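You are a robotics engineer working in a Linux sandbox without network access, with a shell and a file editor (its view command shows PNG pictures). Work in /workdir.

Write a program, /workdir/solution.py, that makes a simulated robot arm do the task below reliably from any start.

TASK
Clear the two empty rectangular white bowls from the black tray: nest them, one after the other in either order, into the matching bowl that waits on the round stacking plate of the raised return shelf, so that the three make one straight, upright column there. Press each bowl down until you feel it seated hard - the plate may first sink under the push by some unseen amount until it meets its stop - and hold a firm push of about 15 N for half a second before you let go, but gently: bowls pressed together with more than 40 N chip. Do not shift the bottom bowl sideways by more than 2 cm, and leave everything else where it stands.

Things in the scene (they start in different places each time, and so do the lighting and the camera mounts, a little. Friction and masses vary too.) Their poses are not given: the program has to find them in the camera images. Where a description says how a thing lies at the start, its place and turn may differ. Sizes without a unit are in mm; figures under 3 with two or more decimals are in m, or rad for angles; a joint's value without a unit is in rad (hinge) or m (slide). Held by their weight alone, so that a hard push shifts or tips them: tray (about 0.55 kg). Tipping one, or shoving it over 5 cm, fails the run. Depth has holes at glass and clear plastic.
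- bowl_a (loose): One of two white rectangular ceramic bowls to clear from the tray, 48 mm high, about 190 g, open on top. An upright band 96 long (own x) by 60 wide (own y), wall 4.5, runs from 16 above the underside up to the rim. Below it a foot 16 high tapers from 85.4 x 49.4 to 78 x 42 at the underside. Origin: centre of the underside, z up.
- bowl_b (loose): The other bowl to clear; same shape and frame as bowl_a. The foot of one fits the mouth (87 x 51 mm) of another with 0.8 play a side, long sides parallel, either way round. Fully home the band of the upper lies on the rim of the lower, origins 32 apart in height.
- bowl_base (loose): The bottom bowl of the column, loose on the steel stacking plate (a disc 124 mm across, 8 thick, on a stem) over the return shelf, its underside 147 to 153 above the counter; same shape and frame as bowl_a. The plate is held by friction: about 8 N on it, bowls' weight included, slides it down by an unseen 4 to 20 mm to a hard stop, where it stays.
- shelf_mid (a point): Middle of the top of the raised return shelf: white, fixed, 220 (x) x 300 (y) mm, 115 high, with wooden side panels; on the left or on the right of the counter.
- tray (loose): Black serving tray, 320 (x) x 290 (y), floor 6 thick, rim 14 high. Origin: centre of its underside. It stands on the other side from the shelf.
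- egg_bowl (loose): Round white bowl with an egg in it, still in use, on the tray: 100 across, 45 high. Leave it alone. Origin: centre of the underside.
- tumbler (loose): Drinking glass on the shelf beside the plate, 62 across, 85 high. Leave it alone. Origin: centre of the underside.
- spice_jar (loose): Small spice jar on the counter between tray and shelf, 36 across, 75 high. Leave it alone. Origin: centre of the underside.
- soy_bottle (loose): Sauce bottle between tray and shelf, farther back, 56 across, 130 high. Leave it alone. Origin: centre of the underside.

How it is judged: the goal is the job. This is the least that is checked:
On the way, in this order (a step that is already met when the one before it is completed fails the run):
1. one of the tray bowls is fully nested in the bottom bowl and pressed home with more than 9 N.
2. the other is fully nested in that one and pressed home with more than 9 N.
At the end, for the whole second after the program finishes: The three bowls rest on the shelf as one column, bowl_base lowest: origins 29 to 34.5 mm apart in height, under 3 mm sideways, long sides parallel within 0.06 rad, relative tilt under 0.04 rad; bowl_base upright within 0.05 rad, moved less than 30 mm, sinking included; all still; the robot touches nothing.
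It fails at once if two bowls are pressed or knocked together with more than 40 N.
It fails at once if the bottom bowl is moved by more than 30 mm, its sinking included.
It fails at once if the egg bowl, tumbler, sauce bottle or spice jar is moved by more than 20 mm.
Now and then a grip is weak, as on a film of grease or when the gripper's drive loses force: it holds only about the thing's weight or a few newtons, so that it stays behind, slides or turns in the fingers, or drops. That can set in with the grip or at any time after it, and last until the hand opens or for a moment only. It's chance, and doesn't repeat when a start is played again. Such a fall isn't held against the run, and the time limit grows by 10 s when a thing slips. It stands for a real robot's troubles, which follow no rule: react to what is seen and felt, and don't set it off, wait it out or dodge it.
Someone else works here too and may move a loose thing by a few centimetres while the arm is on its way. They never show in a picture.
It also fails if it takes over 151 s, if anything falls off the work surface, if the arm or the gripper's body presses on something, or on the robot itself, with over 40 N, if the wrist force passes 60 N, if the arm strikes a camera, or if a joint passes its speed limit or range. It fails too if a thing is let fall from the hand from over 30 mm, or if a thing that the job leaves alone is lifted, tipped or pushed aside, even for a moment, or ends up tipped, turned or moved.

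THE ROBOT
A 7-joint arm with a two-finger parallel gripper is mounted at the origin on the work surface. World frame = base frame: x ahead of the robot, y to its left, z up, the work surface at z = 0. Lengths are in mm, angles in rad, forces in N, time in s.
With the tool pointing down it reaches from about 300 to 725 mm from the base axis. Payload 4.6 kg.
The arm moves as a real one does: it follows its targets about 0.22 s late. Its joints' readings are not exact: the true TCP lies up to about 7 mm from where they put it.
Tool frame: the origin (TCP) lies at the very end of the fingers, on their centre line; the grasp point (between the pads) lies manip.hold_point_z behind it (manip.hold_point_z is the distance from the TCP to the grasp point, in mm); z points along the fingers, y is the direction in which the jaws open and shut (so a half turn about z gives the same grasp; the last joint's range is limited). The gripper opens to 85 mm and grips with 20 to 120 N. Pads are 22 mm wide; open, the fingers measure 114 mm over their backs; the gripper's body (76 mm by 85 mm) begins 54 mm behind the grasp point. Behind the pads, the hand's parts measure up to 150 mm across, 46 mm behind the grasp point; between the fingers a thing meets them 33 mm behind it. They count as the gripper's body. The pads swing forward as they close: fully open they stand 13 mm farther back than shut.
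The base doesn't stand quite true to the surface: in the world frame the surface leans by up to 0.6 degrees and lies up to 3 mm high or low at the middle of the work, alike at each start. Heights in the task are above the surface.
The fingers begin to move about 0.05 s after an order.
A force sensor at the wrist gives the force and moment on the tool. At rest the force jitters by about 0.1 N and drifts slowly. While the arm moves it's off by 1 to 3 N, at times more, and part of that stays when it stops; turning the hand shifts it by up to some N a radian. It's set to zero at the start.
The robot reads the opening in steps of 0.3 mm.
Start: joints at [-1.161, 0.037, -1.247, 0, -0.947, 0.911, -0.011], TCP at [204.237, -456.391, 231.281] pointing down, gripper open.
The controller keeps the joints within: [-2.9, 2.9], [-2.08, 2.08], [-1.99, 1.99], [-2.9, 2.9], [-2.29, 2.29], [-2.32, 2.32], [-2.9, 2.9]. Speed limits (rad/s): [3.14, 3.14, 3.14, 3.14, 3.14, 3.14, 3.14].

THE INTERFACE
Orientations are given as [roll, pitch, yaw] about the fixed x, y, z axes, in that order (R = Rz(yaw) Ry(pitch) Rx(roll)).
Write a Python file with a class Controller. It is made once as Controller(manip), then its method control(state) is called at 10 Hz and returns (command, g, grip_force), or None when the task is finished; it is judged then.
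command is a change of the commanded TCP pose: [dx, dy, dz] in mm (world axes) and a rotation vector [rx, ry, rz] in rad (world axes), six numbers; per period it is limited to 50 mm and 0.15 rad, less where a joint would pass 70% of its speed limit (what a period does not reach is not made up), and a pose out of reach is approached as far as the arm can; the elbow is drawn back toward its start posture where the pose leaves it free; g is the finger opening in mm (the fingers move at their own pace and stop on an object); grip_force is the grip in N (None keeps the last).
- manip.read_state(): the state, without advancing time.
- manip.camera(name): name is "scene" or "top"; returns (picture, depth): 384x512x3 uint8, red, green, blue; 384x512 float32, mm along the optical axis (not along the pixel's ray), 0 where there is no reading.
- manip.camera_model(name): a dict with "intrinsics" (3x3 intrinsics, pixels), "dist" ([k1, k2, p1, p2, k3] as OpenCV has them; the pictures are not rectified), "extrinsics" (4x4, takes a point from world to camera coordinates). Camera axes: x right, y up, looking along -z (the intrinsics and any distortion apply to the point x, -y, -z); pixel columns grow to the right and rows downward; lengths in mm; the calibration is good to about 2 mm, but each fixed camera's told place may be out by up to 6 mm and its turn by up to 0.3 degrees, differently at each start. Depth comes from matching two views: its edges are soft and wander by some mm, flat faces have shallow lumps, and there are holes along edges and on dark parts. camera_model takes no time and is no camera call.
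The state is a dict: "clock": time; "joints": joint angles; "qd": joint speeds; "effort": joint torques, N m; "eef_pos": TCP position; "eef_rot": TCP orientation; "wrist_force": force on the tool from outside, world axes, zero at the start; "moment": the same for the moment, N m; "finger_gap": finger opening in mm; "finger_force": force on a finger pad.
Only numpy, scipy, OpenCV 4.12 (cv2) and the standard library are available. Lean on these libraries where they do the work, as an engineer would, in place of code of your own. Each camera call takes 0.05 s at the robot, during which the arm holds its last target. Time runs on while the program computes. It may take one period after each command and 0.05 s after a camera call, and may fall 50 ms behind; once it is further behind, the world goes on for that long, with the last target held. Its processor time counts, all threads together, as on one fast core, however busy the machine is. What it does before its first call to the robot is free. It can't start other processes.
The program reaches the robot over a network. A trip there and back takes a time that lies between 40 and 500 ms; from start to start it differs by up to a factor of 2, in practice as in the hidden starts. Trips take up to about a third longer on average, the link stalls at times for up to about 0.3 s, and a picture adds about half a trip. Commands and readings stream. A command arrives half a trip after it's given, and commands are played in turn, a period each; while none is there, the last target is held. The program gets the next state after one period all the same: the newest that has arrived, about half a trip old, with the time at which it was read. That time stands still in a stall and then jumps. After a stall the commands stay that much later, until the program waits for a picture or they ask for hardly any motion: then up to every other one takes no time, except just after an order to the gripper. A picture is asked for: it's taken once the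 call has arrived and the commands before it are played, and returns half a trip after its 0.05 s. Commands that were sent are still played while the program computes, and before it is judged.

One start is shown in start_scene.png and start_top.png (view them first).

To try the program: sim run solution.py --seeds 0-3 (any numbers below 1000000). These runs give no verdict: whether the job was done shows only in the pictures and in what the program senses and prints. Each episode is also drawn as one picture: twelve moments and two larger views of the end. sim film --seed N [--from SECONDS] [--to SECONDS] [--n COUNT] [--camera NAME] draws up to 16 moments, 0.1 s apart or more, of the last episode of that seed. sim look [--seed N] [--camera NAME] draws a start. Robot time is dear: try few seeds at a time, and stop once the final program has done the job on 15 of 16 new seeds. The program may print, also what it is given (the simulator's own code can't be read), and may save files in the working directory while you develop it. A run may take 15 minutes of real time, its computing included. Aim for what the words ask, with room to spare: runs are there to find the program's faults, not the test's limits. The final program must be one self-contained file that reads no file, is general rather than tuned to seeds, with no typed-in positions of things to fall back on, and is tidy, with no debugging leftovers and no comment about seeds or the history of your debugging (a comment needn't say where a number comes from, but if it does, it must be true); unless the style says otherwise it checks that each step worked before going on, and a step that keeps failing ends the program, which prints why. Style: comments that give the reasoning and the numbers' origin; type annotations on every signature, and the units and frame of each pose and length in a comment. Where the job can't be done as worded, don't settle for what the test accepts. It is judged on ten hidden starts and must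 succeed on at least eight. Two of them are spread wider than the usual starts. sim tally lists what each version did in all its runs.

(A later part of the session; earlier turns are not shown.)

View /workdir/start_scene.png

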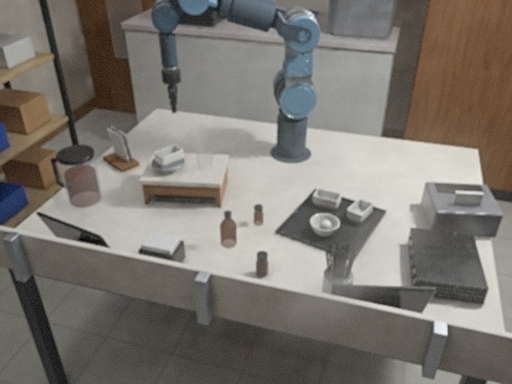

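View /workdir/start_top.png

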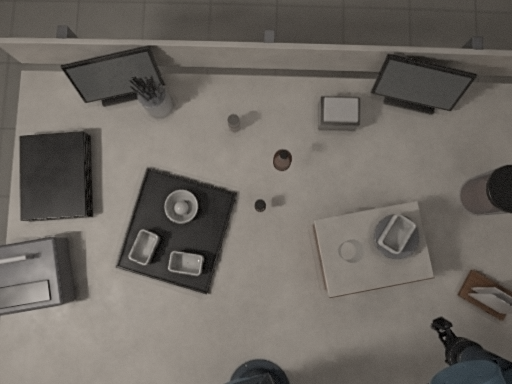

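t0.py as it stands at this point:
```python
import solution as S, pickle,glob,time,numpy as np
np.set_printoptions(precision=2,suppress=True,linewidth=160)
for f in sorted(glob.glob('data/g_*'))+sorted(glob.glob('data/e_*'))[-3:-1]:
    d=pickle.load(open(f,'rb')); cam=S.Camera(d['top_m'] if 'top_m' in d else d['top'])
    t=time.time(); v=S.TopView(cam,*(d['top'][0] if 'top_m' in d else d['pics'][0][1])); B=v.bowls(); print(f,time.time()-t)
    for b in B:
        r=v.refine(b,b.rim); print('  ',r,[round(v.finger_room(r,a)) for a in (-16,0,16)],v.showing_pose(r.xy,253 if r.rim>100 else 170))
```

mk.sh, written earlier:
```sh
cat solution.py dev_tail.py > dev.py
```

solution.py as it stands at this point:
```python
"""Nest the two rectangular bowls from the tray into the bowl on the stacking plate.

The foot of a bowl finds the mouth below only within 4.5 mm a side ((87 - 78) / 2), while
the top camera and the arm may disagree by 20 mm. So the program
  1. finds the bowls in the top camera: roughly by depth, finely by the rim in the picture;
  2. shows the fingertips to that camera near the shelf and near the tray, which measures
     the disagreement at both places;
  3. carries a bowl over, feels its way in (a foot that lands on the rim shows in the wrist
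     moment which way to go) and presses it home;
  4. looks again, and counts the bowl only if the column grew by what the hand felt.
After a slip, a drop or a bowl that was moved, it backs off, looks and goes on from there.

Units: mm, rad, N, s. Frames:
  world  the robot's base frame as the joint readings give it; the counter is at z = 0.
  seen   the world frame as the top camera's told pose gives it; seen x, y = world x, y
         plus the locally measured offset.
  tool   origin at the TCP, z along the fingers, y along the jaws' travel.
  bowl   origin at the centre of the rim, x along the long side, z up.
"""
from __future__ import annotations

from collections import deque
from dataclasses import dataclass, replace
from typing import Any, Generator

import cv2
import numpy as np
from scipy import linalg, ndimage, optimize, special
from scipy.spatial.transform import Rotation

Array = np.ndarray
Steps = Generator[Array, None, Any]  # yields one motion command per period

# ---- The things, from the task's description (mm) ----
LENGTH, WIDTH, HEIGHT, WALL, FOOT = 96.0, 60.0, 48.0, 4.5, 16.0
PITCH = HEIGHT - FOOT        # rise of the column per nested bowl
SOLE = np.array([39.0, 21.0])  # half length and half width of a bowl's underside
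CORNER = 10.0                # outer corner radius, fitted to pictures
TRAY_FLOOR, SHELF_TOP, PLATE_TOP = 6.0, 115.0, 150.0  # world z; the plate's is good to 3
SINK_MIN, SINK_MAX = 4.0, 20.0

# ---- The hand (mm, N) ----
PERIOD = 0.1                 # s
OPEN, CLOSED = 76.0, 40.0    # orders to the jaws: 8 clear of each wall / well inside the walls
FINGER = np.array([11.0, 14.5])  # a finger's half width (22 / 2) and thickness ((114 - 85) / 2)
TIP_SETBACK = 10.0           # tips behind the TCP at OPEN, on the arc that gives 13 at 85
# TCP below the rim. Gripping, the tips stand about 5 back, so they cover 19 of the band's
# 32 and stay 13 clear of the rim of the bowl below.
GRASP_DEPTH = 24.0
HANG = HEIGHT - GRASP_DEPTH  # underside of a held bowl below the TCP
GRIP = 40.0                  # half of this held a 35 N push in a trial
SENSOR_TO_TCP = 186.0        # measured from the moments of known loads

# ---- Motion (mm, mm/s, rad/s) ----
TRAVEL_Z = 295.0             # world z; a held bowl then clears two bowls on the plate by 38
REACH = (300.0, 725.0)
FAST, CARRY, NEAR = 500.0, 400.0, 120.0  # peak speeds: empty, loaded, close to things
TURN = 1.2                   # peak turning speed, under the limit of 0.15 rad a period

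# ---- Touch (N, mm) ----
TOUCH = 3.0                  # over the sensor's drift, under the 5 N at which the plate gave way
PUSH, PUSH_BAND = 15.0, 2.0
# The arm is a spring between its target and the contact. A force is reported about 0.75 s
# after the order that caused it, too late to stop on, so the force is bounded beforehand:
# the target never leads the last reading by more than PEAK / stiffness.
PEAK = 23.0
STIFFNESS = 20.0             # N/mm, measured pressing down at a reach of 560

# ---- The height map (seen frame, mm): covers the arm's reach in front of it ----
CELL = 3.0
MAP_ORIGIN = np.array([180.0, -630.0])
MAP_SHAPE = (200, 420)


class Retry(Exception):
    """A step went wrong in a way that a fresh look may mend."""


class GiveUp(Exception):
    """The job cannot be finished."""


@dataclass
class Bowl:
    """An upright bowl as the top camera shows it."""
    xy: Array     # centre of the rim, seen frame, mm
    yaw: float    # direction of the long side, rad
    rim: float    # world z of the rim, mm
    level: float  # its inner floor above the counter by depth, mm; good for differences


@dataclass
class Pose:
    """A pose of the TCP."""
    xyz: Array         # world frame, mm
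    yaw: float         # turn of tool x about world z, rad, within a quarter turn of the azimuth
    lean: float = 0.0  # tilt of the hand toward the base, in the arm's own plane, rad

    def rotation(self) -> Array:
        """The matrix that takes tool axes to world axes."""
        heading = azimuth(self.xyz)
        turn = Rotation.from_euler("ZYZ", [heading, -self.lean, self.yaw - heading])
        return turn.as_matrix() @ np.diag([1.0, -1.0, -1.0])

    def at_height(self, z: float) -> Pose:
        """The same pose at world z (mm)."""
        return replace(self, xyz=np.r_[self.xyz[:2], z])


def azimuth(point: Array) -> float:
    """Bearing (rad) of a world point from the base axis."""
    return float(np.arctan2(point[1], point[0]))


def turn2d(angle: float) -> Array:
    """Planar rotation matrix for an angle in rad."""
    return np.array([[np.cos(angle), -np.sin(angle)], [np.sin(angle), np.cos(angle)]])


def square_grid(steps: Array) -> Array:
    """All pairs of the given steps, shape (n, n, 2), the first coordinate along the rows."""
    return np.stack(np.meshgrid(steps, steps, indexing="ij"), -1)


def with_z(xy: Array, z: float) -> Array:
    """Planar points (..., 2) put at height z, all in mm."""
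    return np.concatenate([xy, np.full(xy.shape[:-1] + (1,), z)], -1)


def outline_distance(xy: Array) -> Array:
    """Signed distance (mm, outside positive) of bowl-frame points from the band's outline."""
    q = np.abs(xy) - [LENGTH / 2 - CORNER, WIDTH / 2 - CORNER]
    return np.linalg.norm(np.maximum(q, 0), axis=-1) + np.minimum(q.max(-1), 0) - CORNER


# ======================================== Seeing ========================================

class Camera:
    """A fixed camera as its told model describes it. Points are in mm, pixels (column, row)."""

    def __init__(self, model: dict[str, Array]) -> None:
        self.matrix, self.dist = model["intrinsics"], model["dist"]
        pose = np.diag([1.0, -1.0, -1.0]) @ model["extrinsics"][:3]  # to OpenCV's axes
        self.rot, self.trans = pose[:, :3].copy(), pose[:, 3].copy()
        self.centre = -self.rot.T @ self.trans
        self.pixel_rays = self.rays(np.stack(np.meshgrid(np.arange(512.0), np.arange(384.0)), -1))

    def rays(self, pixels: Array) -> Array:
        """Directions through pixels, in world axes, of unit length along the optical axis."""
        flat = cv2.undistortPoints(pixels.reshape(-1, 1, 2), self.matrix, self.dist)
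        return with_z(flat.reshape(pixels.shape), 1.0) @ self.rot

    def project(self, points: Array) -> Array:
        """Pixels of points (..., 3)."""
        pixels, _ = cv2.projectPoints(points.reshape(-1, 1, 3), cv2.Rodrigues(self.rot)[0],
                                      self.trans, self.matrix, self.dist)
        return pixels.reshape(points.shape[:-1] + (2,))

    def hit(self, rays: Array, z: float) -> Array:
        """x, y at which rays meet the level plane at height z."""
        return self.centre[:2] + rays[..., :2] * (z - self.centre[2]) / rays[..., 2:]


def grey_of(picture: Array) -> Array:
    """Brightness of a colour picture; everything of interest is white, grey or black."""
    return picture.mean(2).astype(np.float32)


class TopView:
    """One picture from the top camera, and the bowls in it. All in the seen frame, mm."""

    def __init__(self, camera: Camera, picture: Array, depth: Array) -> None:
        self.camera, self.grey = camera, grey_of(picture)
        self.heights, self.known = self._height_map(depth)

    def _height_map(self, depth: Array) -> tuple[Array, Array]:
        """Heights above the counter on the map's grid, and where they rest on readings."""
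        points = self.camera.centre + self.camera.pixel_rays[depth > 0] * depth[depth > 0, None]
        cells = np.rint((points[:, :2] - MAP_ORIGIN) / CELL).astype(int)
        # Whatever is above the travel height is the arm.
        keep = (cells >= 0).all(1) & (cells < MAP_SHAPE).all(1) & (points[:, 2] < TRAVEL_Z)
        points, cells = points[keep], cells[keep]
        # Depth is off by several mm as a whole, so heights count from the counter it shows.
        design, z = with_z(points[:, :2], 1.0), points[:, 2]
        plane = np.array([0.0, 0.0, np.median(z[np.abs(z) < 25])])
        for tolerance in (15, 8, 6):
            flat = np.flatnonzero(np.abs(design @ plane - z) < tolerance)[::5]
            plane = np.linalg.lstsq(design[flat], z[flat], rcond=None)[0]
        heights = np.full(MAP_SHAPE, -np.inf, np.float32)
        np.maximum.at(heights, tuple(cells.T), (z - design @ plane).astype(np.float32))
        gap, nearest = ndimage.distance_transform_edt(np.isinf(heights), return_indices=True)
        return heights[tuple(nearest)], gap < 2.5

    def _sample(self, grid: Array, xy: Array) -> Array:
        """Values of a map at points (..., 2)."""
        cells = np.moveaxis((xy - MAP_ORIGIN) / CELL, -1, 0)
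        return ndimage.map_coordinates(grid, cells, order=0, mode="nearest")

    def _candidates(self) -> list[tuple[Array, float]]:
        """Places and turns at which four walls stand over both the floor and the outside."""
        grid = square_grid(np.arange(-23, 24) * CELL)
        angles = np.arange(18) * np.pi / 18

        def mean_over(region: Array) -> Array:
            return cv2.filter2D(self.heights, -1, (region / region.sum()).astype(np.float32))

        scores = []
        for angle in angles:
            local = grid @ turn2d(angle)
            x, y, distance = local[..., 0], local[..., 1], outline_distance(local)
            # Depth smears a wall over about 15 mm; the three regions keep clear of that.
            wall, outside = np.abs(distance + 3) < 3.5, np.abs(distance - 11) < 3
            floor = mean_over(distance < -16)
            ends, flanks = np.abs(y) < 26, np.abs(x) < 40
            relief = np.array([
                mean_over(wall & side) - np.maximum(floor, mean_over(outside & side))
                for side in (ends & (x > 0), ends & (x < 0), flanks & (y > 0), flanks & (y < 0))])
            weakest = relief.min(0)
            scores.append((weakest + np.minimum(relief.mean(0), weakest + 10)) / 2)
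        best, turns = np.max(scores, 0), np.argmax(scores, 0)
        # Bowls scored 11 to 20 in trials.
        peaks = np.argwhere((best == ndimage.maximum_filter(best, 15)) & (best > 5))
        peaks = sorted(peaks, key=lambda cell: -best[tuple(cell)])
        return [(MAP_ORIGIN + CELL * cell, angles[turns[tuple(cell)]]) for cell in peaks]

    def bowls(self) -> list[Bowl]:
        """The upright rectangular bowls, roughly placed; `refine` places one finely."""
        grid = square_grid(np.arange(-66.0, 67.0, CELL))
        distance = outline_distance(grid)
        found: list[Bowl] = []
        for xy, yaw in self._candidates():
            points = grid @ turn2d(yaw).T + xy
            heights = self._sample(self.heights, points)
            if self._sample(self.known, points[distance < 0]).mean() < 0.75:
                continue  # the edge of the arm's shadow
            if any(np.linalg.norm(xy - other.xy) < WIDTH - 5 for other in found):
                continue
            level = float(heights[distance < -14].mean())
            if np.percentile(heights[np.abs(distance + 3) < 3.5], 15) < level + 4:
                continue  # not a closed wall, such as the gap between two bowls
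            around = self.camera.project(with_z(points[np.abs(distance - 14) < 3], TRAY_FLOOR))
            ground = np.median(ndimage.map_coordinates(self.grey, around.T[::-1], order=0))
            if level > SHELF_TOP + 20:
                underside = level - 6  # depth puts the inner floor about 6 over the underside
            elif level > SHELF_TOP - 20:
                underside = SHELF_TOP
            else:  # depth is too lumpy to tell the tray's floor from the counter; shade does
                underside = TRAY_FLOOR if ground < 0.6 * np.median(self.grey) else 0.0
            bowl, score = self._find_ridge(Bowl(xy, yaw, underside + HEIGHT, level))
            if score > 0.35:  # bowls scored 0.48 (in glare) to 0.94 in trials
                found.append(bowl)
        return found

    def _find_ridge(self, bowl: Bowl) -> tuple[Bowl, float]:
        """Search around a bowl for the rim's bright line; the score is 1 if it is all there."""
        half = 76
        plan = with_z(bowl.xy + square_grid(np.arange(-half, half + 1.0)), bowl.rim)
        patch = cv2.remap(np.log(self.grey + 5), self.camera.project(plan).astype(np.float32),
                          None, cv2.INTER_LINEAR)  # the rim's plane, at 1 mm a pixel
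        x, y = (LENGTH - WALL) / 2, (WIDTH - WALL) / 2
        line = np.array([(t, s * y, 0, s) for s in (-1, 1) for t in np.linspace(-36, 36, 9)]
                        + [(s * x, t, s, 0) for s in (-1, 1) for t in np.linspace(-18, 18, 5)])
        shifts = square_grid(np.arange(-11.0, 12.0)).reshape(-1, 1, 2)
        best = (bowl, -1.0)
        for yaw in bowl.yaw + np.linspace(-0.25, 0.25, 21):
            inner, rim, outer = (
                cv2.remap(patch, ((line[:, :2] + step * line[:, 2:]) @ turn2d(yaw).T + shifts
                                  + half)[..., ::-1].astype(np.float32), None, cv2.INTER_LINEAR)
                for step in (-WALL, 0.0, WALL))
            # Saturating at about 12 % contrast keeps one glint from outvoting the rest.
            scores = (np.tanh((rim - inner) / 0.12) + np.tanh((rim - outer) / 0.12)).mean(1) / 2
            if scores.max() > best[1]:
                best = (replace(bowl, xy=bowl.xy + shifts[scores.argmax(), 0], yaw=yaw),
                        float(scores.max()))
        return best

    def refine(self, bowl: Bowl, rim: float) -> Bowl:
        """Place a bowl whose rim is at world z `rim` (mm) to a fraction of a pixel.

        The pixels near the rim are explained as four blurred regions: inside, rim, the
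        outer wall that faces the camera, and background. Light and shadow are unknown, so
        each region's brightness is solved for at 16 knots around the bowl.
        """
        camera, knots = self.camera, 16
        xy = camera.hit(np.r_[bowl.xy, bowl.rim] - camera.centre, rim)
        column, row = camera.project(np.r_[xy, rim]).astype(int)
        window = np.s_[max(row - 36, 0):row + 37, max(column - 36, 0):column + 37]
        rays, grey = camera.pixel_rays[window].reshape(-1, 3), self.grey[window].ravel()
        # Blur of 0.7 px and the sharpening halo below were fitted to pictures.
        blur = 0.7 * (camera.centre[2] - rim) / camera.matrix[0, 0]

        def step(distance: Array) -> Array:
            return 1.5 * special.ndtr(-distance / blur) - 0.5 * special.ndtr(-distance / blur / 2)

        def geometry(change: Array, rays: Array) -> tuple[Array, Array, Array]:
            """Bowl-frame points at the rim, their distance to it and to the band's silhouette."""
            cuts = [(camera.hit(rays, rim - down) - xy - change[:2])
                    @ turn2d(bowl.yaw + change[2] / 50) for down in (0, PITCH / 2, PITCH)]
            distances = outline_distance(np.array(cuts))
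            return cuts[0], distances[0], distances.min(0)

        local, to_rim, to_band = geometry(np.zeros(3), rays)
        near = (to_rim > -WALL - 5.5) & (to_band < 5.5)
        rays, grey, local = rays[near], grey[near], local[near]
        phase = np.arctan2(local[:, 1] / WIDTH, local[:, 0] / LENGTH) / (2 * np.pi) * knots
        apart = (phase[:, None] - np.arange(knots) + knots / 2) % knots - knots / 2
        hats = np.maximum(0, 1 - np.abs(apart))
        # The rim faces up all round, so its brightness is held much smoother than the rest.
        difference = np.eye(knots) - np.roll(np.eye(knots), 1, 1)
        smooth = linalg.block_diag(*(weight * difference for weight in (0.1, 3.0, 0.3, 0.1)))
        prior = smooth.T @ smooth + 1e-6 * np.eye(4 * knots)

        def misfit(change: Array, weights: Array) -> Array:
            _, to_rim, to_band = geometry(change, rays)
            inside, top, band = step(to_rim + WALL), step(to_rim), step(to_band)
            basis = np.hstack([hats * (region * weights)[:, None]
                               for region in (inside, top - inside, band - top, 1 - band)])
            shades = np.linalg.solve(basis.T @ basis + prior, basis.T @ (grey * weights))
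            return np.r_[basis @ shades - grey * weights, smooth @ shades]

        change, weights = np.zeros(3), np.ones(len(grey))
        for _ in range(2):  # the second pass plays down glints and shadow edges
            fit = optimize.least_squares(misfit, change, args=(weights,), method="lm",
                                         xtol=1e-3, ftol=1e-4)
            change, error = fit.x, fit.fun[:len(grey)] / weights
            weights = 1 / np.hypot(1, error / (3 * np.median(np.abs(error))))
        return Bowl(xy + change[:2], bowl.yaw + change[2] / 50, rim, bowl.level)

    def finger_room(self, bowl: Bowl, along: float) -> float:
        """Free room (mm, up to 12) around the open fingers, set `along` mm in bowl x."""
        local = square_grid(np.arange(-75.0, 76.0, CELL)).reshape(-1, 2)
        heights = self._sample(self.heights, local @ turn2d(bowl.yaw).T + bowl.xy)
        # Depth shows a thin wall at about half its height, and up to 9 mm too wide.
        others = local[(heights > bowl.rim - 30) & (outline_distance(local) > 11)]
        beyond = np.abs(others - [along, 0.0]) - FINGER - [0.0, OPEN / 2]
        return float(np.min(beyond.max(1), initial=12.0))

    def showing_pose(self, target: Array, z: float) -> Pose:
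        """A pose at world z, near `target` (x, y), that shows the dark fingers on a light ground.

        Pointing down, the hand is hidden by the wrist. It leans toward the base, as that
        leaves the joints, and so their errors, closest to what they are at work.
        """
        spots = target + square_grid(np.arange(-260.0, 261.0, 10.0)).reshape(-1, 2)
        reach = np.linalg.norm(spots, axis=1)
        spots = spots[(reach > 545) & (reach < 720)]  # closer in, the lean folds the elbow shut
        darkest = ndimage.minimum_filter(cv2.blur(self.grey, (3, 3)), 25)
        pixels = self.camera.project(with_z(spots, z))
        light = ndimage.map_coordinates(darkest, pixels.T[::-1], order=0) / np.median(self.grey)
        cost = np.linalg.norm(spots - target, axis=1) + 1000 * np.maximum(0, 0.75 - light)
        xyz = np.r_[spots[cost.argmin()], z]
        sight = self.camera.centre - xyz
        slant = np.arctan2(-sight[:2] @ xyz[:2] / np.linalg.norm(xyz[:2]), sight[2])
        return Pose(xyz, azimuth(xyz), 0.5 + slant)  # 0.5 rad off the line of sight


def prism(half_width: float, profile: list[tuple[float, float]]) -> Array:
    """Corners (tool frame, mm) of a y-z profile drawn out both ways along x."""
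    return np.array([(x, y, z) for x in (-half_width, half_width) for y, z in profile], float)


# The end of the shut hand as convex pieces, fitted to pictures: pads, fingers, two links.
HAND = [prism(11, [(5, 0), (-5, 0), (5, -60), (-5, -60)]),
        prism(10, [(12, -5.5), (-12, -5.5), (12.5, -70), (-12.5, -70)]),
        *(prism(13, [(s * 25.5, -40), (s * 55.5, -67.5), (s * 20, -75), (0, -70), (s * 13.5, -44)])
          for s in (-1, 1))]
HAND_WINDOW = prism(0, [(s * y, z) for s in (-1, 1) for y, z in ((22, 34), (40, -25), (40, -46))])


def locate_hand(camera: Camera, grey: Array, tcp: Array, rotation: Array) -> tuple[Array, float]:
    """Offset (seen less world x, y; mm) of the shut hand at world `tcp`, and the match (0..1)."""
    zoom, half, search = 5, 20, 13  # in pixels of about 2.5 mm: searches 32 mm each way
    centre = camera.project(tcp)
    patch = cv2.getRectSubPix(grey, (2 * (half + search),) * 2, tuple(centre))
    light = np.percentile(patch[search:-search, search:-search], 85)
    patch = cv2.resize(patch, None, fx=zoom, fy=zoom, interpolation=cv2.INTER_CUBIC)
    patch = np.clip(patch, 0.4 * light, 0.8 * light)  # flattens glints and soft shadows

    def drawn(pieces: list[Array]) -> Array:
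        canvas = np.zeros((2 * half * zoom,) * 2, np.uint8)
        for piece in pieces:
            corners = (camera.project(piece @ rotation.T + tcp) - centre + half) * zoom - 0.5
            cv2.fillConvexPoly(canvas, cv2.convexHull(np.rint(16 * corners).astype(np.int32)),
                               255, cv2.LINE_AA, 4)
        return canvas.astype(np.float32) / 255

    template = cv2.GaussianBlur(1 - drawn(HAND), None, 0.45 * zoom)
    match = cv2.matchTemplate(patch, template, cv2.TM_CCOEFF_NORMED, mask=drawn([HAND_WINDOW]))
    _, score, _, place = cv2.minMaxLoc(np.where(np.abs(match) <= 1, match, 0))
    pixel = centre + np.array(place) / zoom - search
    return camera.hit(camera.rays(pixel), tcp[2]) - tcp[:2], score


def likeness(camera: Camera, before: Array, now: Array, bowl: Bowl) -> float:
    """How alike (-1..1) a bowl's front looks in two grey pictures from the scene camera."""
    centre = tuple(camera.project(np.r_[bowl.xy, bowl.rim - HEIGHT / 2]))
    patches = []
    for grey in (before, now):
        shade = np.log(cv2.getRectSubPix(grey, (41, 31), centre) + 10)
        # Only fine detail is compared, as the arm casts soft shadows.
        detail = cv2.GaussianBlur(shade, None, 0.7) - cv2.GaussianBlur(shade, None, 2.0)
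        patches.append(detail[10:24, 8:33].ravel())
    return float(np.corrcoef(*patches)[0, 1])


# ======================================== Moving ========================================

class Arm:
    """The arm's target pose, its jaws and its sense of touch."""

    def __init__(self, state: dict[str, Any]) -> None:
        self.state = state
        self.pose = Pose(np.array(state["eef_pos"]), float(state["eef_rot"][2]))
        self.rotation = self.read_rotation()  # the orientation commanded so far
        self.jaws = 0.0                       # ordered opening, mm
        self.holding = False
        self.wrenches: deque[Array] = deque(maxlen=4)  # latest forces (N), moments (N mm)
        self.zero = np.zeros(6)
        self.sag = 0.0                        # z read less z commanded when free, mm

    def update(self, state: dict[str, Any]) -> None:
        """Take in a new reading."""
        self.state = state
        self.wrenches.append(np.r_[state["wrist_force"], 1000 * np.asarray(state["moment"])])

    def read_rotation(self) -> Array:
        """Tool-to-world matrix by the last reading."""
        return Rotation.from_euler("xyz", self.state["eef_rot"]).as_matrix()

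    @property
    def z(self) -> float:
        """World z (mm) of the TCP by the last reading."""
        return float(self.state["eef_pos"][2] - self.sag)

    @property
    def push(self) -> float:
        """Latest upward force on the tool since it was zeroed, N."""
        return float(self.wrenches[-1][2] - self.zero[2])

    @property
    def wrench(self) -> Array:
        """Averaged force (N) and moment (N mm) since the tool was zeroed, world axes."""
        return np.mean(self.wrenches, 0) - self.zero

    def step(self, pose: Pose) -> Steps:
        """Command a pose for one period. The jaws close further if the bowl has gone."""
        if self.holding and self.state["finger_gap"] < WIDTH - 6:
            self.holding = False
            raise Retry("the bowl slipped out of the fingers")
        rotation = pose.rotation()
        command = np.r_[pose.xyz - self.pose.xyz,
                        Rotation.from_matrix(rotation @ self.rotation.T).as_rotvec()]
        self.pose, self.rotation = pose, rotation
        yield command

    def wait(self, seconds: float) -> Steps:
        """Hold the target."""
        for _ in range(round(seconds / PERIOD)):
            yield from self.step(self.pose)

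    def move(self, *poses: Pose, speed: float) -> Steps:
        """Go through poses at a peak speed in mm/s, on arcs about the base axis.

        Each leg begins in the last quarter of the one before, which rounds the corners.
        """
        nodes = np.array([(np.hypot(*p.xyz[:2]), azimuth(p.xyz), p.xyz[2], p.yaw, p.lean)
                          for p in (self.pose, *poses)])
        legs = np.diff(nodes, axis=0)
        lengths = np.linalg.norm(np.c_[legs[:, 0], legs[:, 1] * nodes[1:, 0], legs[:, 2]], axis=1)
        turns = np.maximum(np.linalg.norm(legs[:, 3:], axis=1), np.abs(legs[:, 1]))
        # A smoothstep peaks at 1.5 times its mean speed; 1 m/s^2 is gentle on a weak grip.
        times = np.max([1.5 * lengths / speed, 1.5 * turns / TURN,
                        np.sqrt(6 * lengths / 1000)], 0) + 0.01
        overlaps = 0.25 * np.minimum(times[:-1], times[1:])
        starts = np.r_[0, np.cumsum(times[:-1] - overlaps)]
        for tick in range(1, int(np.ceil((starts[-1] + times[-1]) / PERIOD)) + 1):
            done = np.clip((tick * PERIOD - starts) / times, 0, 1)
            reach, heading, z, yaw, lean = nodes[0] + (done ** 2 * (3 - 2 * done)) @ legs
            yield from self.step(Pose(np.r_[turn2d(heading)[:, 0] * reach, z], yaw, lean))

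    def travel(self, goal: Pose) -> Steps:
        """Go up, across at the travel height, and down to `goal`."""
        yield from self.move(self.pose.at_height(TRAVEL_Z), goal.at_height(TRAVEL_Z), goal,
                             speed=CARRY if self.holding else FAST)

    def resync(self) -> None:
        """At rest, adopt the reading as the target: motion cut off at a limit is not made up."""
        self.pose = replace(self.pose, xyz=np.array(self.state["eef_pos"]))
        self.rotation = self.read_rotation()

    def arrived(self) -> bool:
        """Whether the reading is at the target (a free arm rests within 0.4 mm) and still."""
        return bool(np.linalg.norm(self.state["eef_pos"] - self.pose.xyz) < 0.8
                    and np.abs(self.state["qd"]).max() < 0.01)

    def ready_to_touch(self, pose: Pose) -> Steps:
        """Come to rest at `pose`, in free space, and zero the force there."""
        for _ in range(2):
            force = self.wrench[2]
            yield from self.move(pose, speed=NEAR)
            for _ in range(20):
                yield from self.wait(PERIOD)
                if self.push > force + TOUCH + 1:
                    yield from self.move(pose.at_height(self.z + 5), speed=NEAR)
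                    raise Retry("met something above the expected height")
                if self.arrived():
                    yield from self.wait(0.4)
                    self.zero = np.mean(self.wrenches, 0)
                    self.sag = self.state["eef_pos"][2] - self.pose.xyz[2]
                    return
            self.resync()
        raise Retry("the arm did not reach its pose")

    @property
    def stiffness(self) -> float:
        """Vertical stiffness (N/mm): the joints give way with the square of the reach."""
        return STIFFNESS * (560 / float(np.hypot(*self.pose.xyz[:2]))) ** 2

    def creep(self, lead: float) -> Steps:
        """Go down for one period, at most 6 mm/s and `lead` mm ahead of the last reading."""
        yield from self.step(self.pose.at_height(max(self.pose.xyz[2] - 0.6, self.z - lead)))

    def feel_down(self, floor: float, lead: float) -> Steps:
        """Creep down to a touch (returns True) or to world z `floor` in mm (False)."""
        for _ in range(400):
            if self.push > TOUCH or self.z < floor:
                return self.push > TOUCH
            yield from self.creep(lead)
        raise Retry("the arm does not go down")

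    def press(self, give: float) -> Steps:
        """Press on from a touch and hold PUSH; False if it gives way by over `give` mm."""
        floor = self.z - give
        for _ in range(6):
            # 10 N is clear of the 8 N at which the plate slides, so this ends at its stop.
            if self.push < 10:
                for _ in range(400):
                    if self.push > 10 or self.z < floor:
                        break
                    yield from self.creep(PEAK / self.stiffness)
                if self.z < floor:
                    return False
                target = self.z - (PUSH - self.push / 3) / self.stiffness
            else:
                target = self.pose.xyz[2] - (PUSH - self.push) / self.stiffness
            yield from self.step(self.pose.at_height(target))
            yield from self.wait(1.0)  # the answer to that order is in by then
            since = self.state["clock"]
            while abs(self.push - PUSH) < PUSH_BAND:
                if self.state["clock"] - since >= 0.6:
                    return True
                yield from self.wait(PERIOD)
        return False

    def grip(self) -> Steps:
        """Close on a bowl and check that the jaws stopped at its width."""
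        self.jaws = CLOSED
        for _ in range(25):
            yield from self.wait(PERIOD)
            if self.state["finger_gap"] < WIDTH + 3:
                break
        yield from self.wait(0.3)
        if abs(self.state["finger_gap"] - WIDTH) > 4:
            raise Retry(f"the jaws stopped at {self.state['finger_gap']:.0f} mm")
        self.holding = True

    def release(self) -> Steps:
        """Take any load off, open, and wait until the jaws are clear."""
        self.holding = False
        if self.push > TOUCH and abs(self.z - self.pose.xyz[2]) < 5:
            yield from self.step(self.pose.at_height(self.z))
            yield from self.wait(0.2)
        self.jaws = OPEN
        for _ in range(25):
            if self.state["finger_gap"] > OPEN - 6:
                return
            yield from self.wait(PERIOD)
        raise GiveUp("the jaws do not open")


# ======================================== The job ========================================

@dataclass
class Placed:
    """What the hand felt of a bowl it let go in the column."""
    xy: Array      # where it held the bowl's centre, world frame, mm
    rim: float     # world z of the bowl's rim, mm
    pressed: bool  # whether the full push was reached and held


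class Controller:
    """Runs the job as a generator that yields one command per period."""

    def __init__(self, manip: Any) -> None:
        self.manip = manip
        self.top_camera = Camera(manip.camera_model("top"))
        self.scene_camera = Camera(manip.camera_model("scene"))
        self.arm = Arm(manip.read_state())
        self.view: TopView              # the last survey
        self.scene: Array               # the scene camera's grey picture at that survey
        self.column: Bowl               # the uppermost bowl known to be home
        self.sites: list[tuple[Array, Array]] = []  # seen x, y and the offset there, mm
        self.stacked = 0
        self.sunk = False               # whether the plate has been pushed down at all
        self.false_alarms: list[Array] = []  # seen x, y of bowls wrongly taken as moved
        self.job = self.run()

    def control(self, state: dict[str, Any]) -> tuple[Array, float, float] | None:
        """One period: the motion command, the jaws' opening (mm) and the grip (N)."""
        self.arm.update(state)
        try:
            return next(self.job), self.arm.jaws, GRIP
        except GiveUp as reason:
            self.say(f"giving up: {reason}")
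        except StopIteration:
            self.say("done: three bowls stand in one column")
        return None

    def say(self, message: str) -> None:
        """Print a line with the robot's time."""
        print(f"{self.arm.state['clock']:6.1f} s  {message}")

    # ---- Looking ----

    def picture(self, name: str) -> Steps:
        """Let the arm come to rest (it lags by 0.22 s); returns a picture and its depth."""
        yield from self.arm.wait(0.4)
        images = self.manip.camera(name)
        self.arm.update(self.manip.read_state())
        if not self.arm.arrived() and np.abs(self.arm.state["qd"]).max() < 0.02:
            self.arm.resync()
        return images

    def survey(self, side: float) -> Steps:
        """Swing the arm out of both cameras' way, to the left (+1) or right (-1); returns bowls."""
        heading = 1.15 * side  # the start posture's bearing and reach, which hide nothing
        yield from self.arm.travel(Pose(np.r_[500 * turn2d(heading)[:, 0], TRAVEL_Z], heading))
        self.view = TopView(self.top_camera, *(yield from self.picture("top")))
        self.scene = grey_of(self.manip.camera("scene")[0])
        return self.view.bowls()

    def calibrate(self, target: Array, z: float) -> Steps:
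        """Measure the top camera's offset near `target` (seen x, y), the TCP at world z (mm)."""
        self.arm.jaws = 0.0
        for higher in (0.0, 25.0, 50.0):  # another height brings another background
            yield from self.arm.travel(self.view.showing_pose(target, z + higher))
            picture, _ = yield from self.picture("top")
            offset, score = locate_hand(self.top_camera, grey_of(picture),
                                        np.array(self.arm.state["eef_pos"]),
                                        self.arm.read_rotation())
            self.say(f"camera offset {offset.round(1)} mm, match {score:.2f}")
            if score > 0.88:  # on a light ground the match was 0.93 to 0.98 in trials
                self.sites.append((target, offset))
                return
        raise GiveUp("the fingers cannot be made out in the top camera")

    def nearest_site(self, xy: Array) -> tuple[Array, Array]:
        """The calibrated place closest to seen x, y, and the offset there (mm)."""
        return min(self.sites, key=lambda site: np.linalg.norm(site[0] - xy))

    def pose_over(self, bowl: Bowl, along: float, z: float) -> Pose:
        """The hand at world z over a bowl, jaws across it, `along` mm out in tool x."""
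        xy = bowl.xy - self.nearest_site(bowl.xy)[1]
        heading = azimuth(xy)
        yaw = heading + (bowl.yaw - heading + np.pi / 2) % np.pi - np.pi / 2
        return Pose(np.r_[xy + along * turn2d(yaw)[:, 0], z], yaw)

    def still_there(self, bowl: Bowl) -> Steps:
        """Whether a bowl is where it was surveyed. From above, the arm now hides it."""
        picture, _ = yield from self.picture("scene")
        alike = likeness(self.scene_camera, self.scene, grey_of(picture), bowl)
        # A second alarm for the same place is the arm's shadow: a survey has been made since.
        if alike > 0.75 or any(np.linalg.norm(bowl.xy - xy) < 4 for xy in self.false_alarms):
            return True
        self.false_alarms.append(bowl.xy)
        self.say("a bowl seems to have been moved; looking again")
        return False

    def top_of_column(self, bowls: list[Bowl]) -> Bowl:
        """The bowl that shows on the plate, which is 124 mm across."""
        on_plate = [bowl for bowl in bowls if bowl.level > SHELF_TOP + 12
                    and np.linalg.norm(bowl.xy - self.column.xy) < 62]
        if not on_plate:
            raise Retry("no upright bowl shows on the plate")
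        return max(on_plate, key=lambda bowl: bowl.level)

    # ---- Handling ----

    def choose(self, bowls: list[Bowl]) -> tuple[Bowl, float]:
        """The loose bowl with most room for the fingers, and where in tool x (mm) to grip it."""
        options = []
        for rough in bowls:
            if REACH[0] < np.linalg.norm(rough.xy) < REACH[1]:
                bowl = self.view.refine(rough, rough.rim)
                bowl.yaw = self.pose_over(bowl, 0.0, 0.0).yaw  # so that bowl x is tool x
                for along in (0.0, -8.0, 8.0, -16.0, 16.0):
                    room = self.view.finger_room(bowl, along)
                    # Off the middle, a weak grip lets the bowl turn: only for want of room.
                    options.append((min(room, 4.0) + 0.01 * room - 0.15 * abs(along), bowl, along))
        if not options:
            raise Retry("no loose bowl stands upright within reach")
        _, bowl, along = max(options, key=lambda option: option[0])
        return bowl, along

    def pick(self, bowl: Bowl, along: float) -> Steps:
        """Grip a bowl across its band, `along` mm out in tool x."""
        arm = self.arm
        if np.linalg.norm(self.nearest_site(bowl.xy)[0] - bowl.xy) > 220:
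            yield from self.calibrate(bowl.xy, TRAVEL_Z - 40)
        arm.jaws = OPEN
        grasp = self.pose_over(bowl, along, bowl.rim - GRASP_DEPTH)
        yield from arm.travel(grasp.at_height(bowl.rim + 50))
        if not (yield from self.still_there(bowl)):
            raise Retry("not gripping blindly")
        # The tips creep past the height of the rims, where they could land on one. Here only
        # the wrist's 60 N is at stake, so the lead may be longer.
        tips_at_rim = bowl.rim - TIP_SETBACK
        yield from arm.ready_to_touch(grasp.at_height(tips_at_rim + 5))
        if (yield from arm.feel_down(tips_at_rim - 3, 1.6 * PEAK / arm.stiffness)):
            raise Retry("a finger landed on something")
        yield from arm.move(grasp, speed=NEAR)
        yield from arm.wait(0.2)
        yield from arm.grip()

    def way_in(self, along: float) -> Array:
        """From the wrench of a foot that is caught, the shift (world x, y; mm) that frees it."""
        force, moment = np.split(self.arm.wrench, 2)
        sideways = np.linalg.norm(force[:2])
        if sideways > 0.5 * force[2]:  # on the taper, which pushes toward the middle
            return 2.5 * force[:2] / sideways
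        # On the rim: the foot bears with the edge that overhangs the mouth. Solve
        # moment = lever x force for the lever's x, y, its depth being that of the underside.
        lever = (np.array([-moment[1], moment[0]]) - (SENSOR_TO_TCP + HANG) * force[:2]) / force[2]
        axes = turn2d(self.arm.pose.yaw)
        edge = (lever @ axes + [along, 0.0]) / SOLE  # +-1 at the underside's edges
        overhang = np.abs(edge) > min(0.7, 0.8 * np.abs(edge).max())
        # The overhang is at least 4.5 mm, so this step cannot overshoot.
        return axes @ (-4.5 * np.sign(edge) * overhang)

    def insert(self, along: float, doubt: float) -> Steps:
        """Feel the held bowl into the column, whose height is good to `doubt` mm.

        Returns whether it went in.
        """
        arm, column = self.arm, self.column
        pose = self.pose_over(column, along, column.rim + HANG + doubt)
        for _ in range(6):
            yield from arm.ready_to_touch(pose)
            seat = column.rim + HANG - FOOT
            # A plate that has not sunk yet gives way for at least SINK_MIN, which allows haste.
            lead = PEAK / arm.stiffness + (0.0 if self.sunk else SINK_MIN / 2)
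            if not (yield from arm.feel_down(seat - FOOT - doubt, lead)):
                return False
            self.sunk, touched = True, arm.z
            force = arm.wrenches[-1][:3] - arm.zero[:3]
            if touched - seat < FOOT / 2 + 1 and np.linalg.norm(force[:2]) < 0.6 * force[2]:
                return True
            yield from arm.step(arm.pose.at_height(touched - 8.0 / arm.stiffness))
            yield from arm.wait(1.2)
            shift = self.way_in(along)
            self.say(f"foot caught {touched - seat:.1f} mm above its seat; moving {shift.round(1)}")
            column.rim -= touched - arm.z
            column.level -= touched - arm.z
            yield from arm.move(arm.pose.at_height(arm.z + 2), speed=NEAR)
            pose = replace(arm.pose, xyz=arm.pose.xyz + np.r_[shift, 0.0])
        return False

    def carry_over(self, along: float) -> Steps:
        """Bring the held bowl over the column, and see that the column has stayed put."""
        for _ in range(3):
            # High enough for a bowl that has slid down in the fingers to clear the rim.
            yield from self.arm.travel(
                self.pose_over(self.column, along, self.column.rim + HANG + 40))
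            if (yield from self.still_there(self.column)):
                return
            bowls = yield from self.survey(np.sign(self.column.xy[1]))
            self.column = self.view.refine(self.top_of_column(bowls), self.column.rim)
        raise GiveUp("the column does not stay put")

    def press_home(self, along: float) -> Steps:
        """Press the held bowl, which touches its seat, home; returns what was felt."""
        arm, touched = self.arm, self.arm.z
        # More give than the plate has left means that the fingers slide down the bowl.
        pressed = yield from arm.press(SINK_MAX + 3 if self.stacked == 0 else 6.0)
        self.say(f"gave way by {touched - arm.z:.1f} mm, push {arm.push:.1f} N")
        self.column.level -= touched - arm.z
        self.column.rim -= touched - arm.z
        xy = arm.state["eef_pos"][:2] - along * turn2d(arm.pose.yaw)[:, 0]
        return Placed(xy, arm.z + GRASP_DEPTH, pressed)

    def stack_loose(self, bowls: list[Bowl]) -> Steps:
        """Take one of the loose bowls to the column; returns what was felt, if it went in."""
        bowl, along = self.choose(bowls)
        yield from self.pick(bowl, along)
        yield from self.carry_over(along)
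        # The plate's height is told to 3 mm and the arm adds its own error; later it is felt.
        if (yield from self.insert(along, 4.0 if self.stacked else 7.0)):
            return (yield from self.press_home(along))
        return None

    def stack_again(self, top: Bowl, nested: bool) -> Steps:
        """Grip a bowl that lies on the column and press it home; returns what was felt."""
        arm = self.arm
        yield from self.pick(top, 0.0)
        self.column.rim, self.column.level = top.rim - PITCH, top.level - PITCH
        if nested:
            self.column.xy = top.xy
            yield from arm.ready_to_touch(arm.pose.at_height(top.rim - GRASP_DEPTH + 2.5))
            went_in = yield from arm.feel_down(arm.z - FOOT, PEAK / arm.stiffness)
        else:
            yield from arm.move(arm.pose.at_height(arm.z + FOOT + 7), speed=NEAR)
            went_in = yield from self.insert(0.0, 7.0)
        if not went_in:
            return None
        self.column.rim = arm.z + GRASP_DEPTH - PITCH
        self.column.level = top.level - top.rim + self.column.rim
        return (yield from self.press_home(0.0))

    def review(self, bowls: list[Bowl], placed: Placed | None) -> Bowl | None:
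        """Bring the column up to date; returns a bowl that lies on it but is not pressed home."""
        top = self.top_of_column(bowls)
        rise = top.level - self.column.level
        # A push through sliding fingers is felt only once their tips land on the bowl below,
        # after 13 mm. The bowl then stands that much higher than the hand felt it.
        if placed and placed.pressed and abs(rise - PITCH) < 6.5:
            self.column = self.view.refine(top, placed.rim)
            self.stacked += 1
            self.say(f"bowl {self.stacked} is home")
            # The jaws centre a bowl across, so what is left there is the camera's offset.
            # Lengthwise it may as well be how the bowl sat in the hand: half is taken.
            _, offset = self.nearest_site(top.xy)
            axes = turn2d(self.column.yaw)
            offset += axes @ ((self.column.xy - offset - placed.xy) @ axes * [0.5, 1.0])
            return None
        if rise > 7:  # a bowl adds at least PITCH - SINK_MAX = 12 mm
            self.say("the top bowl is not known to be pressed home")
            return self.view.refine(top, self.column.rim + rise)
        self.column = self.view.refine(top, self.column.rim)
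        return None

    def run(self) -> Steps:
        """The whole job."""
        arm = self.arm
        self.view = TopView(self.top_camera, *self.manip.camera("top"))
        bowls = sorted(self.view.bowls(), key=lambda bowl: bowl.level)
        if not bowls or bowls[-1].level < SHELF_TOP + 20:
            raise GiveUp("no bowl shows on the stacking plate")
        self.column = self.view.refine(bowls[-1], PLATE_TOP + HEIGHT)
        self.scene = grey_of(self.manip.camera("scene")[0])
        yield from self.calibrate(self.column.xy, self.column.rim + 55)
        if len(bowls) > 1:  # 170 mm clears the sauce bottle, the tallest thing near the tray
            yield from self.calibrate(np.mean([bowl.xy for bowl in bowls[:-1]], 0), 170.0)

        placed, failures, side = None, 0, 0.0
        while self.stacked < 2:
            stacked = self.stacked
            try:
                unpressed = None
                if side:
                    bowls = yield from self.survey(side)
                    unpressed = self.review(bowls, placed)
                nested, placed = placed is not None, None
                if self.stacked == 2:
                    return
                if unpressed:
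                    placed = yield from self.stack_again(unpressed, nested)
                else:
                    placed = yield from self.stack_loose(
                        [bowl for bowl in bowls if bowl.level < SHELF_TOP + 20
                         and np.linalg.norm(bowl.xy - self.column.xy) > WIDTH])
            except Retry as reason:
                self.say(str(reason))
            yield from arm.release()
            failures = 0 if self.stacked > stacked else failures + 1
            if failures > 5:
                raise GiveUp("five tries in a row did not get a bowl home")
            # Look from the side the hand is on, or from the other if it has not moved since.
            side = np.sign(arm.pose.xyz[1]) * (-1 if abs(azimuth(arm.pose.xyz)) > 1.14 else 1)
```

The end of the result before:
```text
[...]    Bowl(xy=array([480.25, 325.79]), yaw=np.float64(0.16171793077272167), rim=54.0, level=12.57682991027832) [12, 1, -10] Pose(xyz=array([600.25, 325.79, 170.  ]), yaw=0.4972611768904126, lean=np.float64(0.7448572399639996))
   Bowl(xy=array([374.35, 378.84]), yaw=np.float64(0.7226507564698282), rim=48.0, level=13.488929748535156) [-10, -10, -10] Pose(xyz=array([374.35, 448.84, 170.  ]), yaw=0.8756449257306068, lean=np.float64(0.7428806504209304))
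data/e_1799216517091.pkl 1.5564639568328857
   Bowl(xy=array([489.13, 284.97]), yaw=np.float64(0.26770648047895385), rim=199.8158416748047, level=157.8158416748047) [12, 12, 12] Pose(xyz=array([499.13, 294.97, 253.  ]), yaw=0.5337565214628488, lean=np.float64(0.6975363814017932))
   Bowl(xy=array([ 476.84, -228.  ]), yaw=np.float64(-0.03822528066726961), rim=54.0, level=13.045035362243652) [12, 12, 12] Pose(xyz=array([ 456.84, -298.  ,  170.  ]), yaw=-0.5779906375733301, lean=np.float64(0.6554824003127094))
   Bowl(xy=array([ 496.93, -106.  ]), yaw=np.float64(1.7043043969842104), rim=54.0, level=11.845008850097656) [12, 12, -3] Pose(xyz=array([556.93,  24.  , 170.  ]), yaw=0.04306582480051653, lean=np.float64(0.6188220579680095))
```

```bash
cd /workdir; python3 - <<'E'
s=open('solution.py').read()
s=s.replace('''        self.heights, self.known = self._height_map(depth)''','''        self.heights, self.gaps = self._height_map(depth)''')
s=s.replace('''"""Heights above the counter on the map's grid, and where they rest on readings."""''','''"""Heights above the counter on the map's grid, and the cells to the nearest reading."""''')
s=s.replace("return heights[tuple(nearest)], gap < 2.5","return heights[tuple(nearest)], gap")
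s=s.replace("if self._sample(self.known, points[distance < 0]).mean() < 0.75:","if np.mean(self._sample(self.gaps, points[distance < 0]) > 2.5) > 0.25:")
s=s.replace("ground = np.median(ndimage.map_coordinates(self.grey, around.T[::-1], order=0))","ground = np.percentile(ndimage.map_coordinates(self.grey, around.T[::-1], order=0), 25)")
a=s.index("        heights = self._sample(self.heights, local @ turn2d(bowl.yaw).T"); b=s.index("        beyond =")
s=s[:a]+'''        points = local @ turn2d(bowl.yaw).T + bowl.xy
        heights = self._sample(self.heights, points)
        # Depth shows a thin wall at about half its height, and smears it across the line of
        # sight: readings whose rays pass close to this bowl's rim are its own.
        at_rim = self.camera.hit(np.c_[points, heights] - self.camera.centre, bowl.rim)
        own = np.minimum(outline_distance((at_rim - bowl.xy) @ turn2d(bowl.yaw)),
                         outline_distance(local)) < 11
        others = local[(heights > bowl.rim - 30) & ~own & (self._sample(self.gaps, points) == 0)]
'''+s[b:]
open('solution.py','w').write(s)
E
OMP_NUM_THREADS=1 python3 t0.py | cut -c1-130 | grep -E "rim=(54|48)"; sh mk.sh; sim run dev.py --seeds 0-3
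```

```text
   Bowl(xy=array([ 390.4 , -234.65]), yaw=np.float64(2.170618600556944), rim=54.0, level=11.405721664428711) [12, 12, 12] Pose(xyz
   Bowl(xy=array([ 505.85, -129.42]), yaw=np.float64(0.05552296244923467), rim=54.0, level=13.976767539978027) [12, 12, 12] Pose(x
   Bowl(xy=array([497.17, 252.51]), yaw=np.float64(2.310309144028479), rim=54.0, level=16.697175979614258) [12, 12, 12] Pose(xyz=a
   Bowl(xy=array([498.59, 392.07]), yaw=np.float64(2.346322134410876), rim=54.0, level=12.67505931854248) [12, 12, 12] Pose(xyz=ar
   Bowl(xy=array([363.71, 368.11]), yaw=np.float64(2.614362987418122), rim=54.0, level=12.233705520629883) [10, 12, 12] Pose(xyz=a
   Bowl(xy=array([366.02, 241.61]), yaw=np.float64(1.4548027482085268), rim=54.0, level=15.91673755645752) [12, 12, 12] Pose(xyz=a
   Bowl(xy=array([ 511.32, -357.85]), yaw=np.float64(1.533309398698522), rim=54.0, level=15.099308013916016) [12, 12, 12] Pose(xyz
   Bowl(xy=array([ 406.78, -376.41]), yaw=np.float64(1.66426085663429), rim=54.0, level=13.611116409301758) [12, 12, 12] Pose(xyz=
   Bowl(xy=array([480.25, 325.79]), yaw=np.float64(0.16171793077272167), rim=54.0, level=12.57682991027832) [12, 12, 12] Pose(xyz=
   Bowl(xy=array([374.56, 377.21]), yaw=np.float64(0.7230037131292949), rim=54.0, level=13.488929748535156) [12, 12, 8] Pose(xyz=a
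   Bowl(xy=array([ 476.84, -228.  ]), yaw=np.float64(-0.03822528066726961), rim=54.0, level=13.045035362243652) [12, 12, 12] Pose(
   Bowl(xy=array([ 496.93, -106.  ]), yaw=np.float64(1.7043043969842104), rim=54.0, level=11.845008850097656) [12, 12, 12] Pose(xy
seed 0: ran (84.57 s, 0.97 s of it while the program computed)
  peaks (forces smoothed over 0.04 s; joint_speed as a share of its limit): {'wrist_N': 25.08, 'joint_speed': 0.35}
  printed:
          bowls [(array([ 390., -233.]), 2.17, 54, 11.4), (array([510., 281.]), 2.69, 199, 157.1), (array([ 505., -128.]), 0.05, 54, 14.0)]
       6.2 s  camera offset [-0.  -1.5] mm, match 0.95
      10.2 s  camera offset [-2.1  7. ] mm, match 0.97
          choose [ 390.4  -234.65] -0.97 0.0 room 12.0
          likeness 0.99
          likeness 0.96
      44.2 s  gave way by 6.9 mm, push 14.6 N
          touch above seat -3.5  r 584 k -58.9 model 18.4 [  0.06   0.22  14.52 332.49  96.39 -22.62]
          bowls [(array([510., 283.]), 2.69, 222, 180.3), (array([ 505., -129.]), 0.07, 54, 13.3)]
      48.7 s  bowl 1 is home
          rise-32 -1.9 resid [-1.27  2.33] column moved [-1.23  2.48] dyaw 0.002
          choose [ 505.99 -129.6 ] 0.06 0.0 room 12.0
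          likeness 0.91
          likeness 0.94
      78.0 s  gave way by 0.2 mm, push 13.7 N
          touch above seat 0.7  r 584 k 25.1 model 18.4 [ -2.31   2.48  13.71 809.46 299.14  25.2 ]
          bowls [(array([511., 284.]), 2.69, 254, 212.2)]
      82.2 s  bowl 2 is home
          rise-32 0.1 resid [-0.06  0.08] column moved [0.16 0.72] dyaw -0.001
      82.2 s  done: three bowls stand in one column
           /workdir/data/r_1799217594462.pkl
seed 1: ran (127.95 s, 2.89 s of it while the program computed)
  peaks (forces smoothed over 0.04 s; joint_speed as a share of its limit): {'wrist_N': 17.56, 'joint_speed': 0.32}
  printed:
          bowls [(array([496., 252.]), 2.32, 54, 16.7), (array([ 633., -218.]), 2.49, 197, 155.3), (array([498., 391.]), 2.37, 54, 12.7)]
       5.1 s  camera offset [-11.7  13.3] mm, match 0.97
       9.2 s  camera offset [-10.6   4.2] mm, match 0.97
          choose [498.59 392.07] -0.8 0.0 room 12.0
          likeness 0.99
          likeness 0.94
      30.7 s  foot caught 18.5 mm above its seat; moving [1.8 1.7]
      35.5 s  foot caught 16.4 mm above its seat; moving [-6.3 -0.9]
      53.0 s  gave way by 10.6 mm, push 14.3 N
          touch above seat 0.5  r 684 k 17.1 model 13.4 [  -0.42   -2.18   14.16 -840.47  107.71   12.81]
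          bowls [(array([496., 252.]), 2.32, 54, 14.8)]
      57.1 s  no upright bowl shows on the plate
          bowls [(array([496., 252.]), 2.32, 54, 13.6), (array([ 634., -219.]), 2.52, 215, 172.6)]
      62.4 s  bowl 1 is home
          rise-32 -2.9 resid [3.75 2.12] column moved [-0.16 -0.05] dyaw 0.002
          choose [496.99 252.43] -0.84 0.0 room 12.0
          likeness 0.93
          likeness 0.85
      94.7 s  gave way by 0.1 mm, push 14.6 N
          touch above seat 0.3  r 686 k 12.6 model 13.3 [  -1.33   -0.73   14.49 -512.85  409.32   -3.04]
          bowls []
      98.7 s  no upright bowl shows on the plate
          bowls []
     104.1 s  no upright bowl shows on the plate
          bowls []
     109.4 s  no upright bowl shows on the plate
          bowls []
     114.8 s  no upright bowl shows on the plate
          bowls []
     120.2 s  no upright bowl shows on the plate
          bowls [(array([ 637., -222.]), 2.52, 247, 205.0)]
     125.6 s  bowl 2 is home
          rise-32 0.5 resid [ 3.59 -0.27] column moved [ 3.92 -0.26] dyaw 0.006
     125.6 s  done: three bowls stand in one column
           /workdir/data/r_1799217764153.pkl
seed 2: ran (107.09 s, 1.48 s of it while the program computed)
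  peaks (forces smoothed over 0.04 s; joint_speed as a share of its limit): {'wrist_N': 19.33, 'joint_speed': 0.41}
  printed:
          bowls [(array([600., 321.]), 0.12, 199, 156.6), (array([ 511., -355.]), 1.55, 54, 15.1), (array([ 407., -374.]), 1.67, 54, 13.6)]
       7.3 s  camera offset [ 0. -2.] mm, match 0.94
      12.2 s  camera offset [2.1 6.6] mm, match 0.93
          choose [ 406.78 -376.41] -1.48 0.0 room 12.0
          likeness 0.98
      20.8 s  the arm did not reach its pose
          bowls [(array([599., 321.]), 0.12, 199, 157.1), (array([ 511., -355.]), 1.55, 54, 13.4), (array([ 407., -374.]), 1.67, 54, 12.6)]
          choose [ 511.32 -357.89] -1.61 0.0 room 12.0
          likeness 0.99
          likeness 0.99
      59.7 s  gave way by 10.8 mm, push 15.7 N
          touch above seat -3.4  r 680 k 14.2 model 13.6 [  -0.09   -2.25   15.57 -927.86  162.19   18.47]
          bowls [(array([600., 326.]), -0.03, 219, 177.3), (array([ 407., -374.]), 1.67, 54, 15.4)]
      64.1 s  bowl 1 is home
          rise-32 -1.0 resid [1.23 3.18] column moved [1.35 3.19] dyaw -0.011
          choose [ 406.67 -376.4 ] -1.47 0.0 room 12.0
          likeness 0.99
          likeness 0.97
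     100.2 s  gave way by 0.1 mm, push 16.2 N
          touch above seat 0.2  r 681 k 13.8 model 13.5 [  -1.24   -1.96   16.06 -785.22  495.27   24.69]
          bowls [(array([601., 324.]), 0.1, 250, 207.7)]
     104.5 s  bowl 2 is home
          rise-32 -1.4 resid [ 0.99 -0.42] column moved [ 1.1  -0.41] dyaw 0.001
     104.5 s  done: three bowls stand in one column
           /workdir/data/r_1799217698532.pkl
seed 3: ran (93.38 s, 1.38 s of it while the program computed)
  peaks (forces smoothed over 0.04 s; joint_speed as a share of its limit): {'wrist_N': 20.51, 'joint_speed': 0.38}
  printed:
          bowls [(array([ 496., -398.]), 0.37, 202, 160.1), (array([364., 368.]), 2.62, 54, 12.2), (array([367., 242.]), 1.47, 54, 15.9)]
       5.0 s  camera offset [-4.6  0.5] mm, match 0.98
       9.7 s  camera offset [-5.1 -9.5] mm, match 0.65
      12.7 s  camera offset [-4.5 -8.8] mm, match 0.95
          choose [363.71 368.11] -0.53 0.0 room 12.0
          likeness 0.99
          likeness 0.98
      45.8 s  gave way by 10.0 mm, push 13.2 N
          touch above seat 4.0  r 642 k 27.7 model 15.2 [  -0.79   -2.42   13.42 -856.73  144.54    7.59]
          bowls [(array([ 499., -400.]), 0.37, 225, 182.9)]
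      50.4 s  bowl 1 is home
          rise-32 0.7 resid [1.92 0.01] column moved [ 2.14 -0.48] dyaw 0.003
      50.4 s  no loose bowl stands upright within reach
          bowls [(array([ 499., -400.]), 0.37, 224, 182.0), (array([367., 242.]), 1.47, 54, 13.6)]
          choose [366.04 241.53] 1.45 0.0 room 12.0
          likeness 0.99
          likeness 0.94
      86.6 s  gave way by 0.1 mm, push 15.2 N
          touch above seat -0.1  r 643 k 21.9 model 15.2 [ -1.14   2.12  15.49 271.31 313.8   -0.56]
          bowls [(array([ 498., -402.]), 0.37, 256, 213.7)]
      91.0 s  bowl 2 is home
          rise-32 -0.1 resid [-0.56 -0.91] column moved [-0.47 -1.12] dyaw -0.002
      91.0 s  done: three bowls stand in one column
           /workdir/data/r_1799217647682.pkl
seed 0 drawn, picture: /workdir/pics/film_14_0.png
seed 1 drawn, picture: /workdir/pics/film_14_1.png
seed 2 drawn, picture: /workdir/pics/film_14_2.png
seed 3 drawn, picture: /workdir/pics/film_14_3.png
4 run
```

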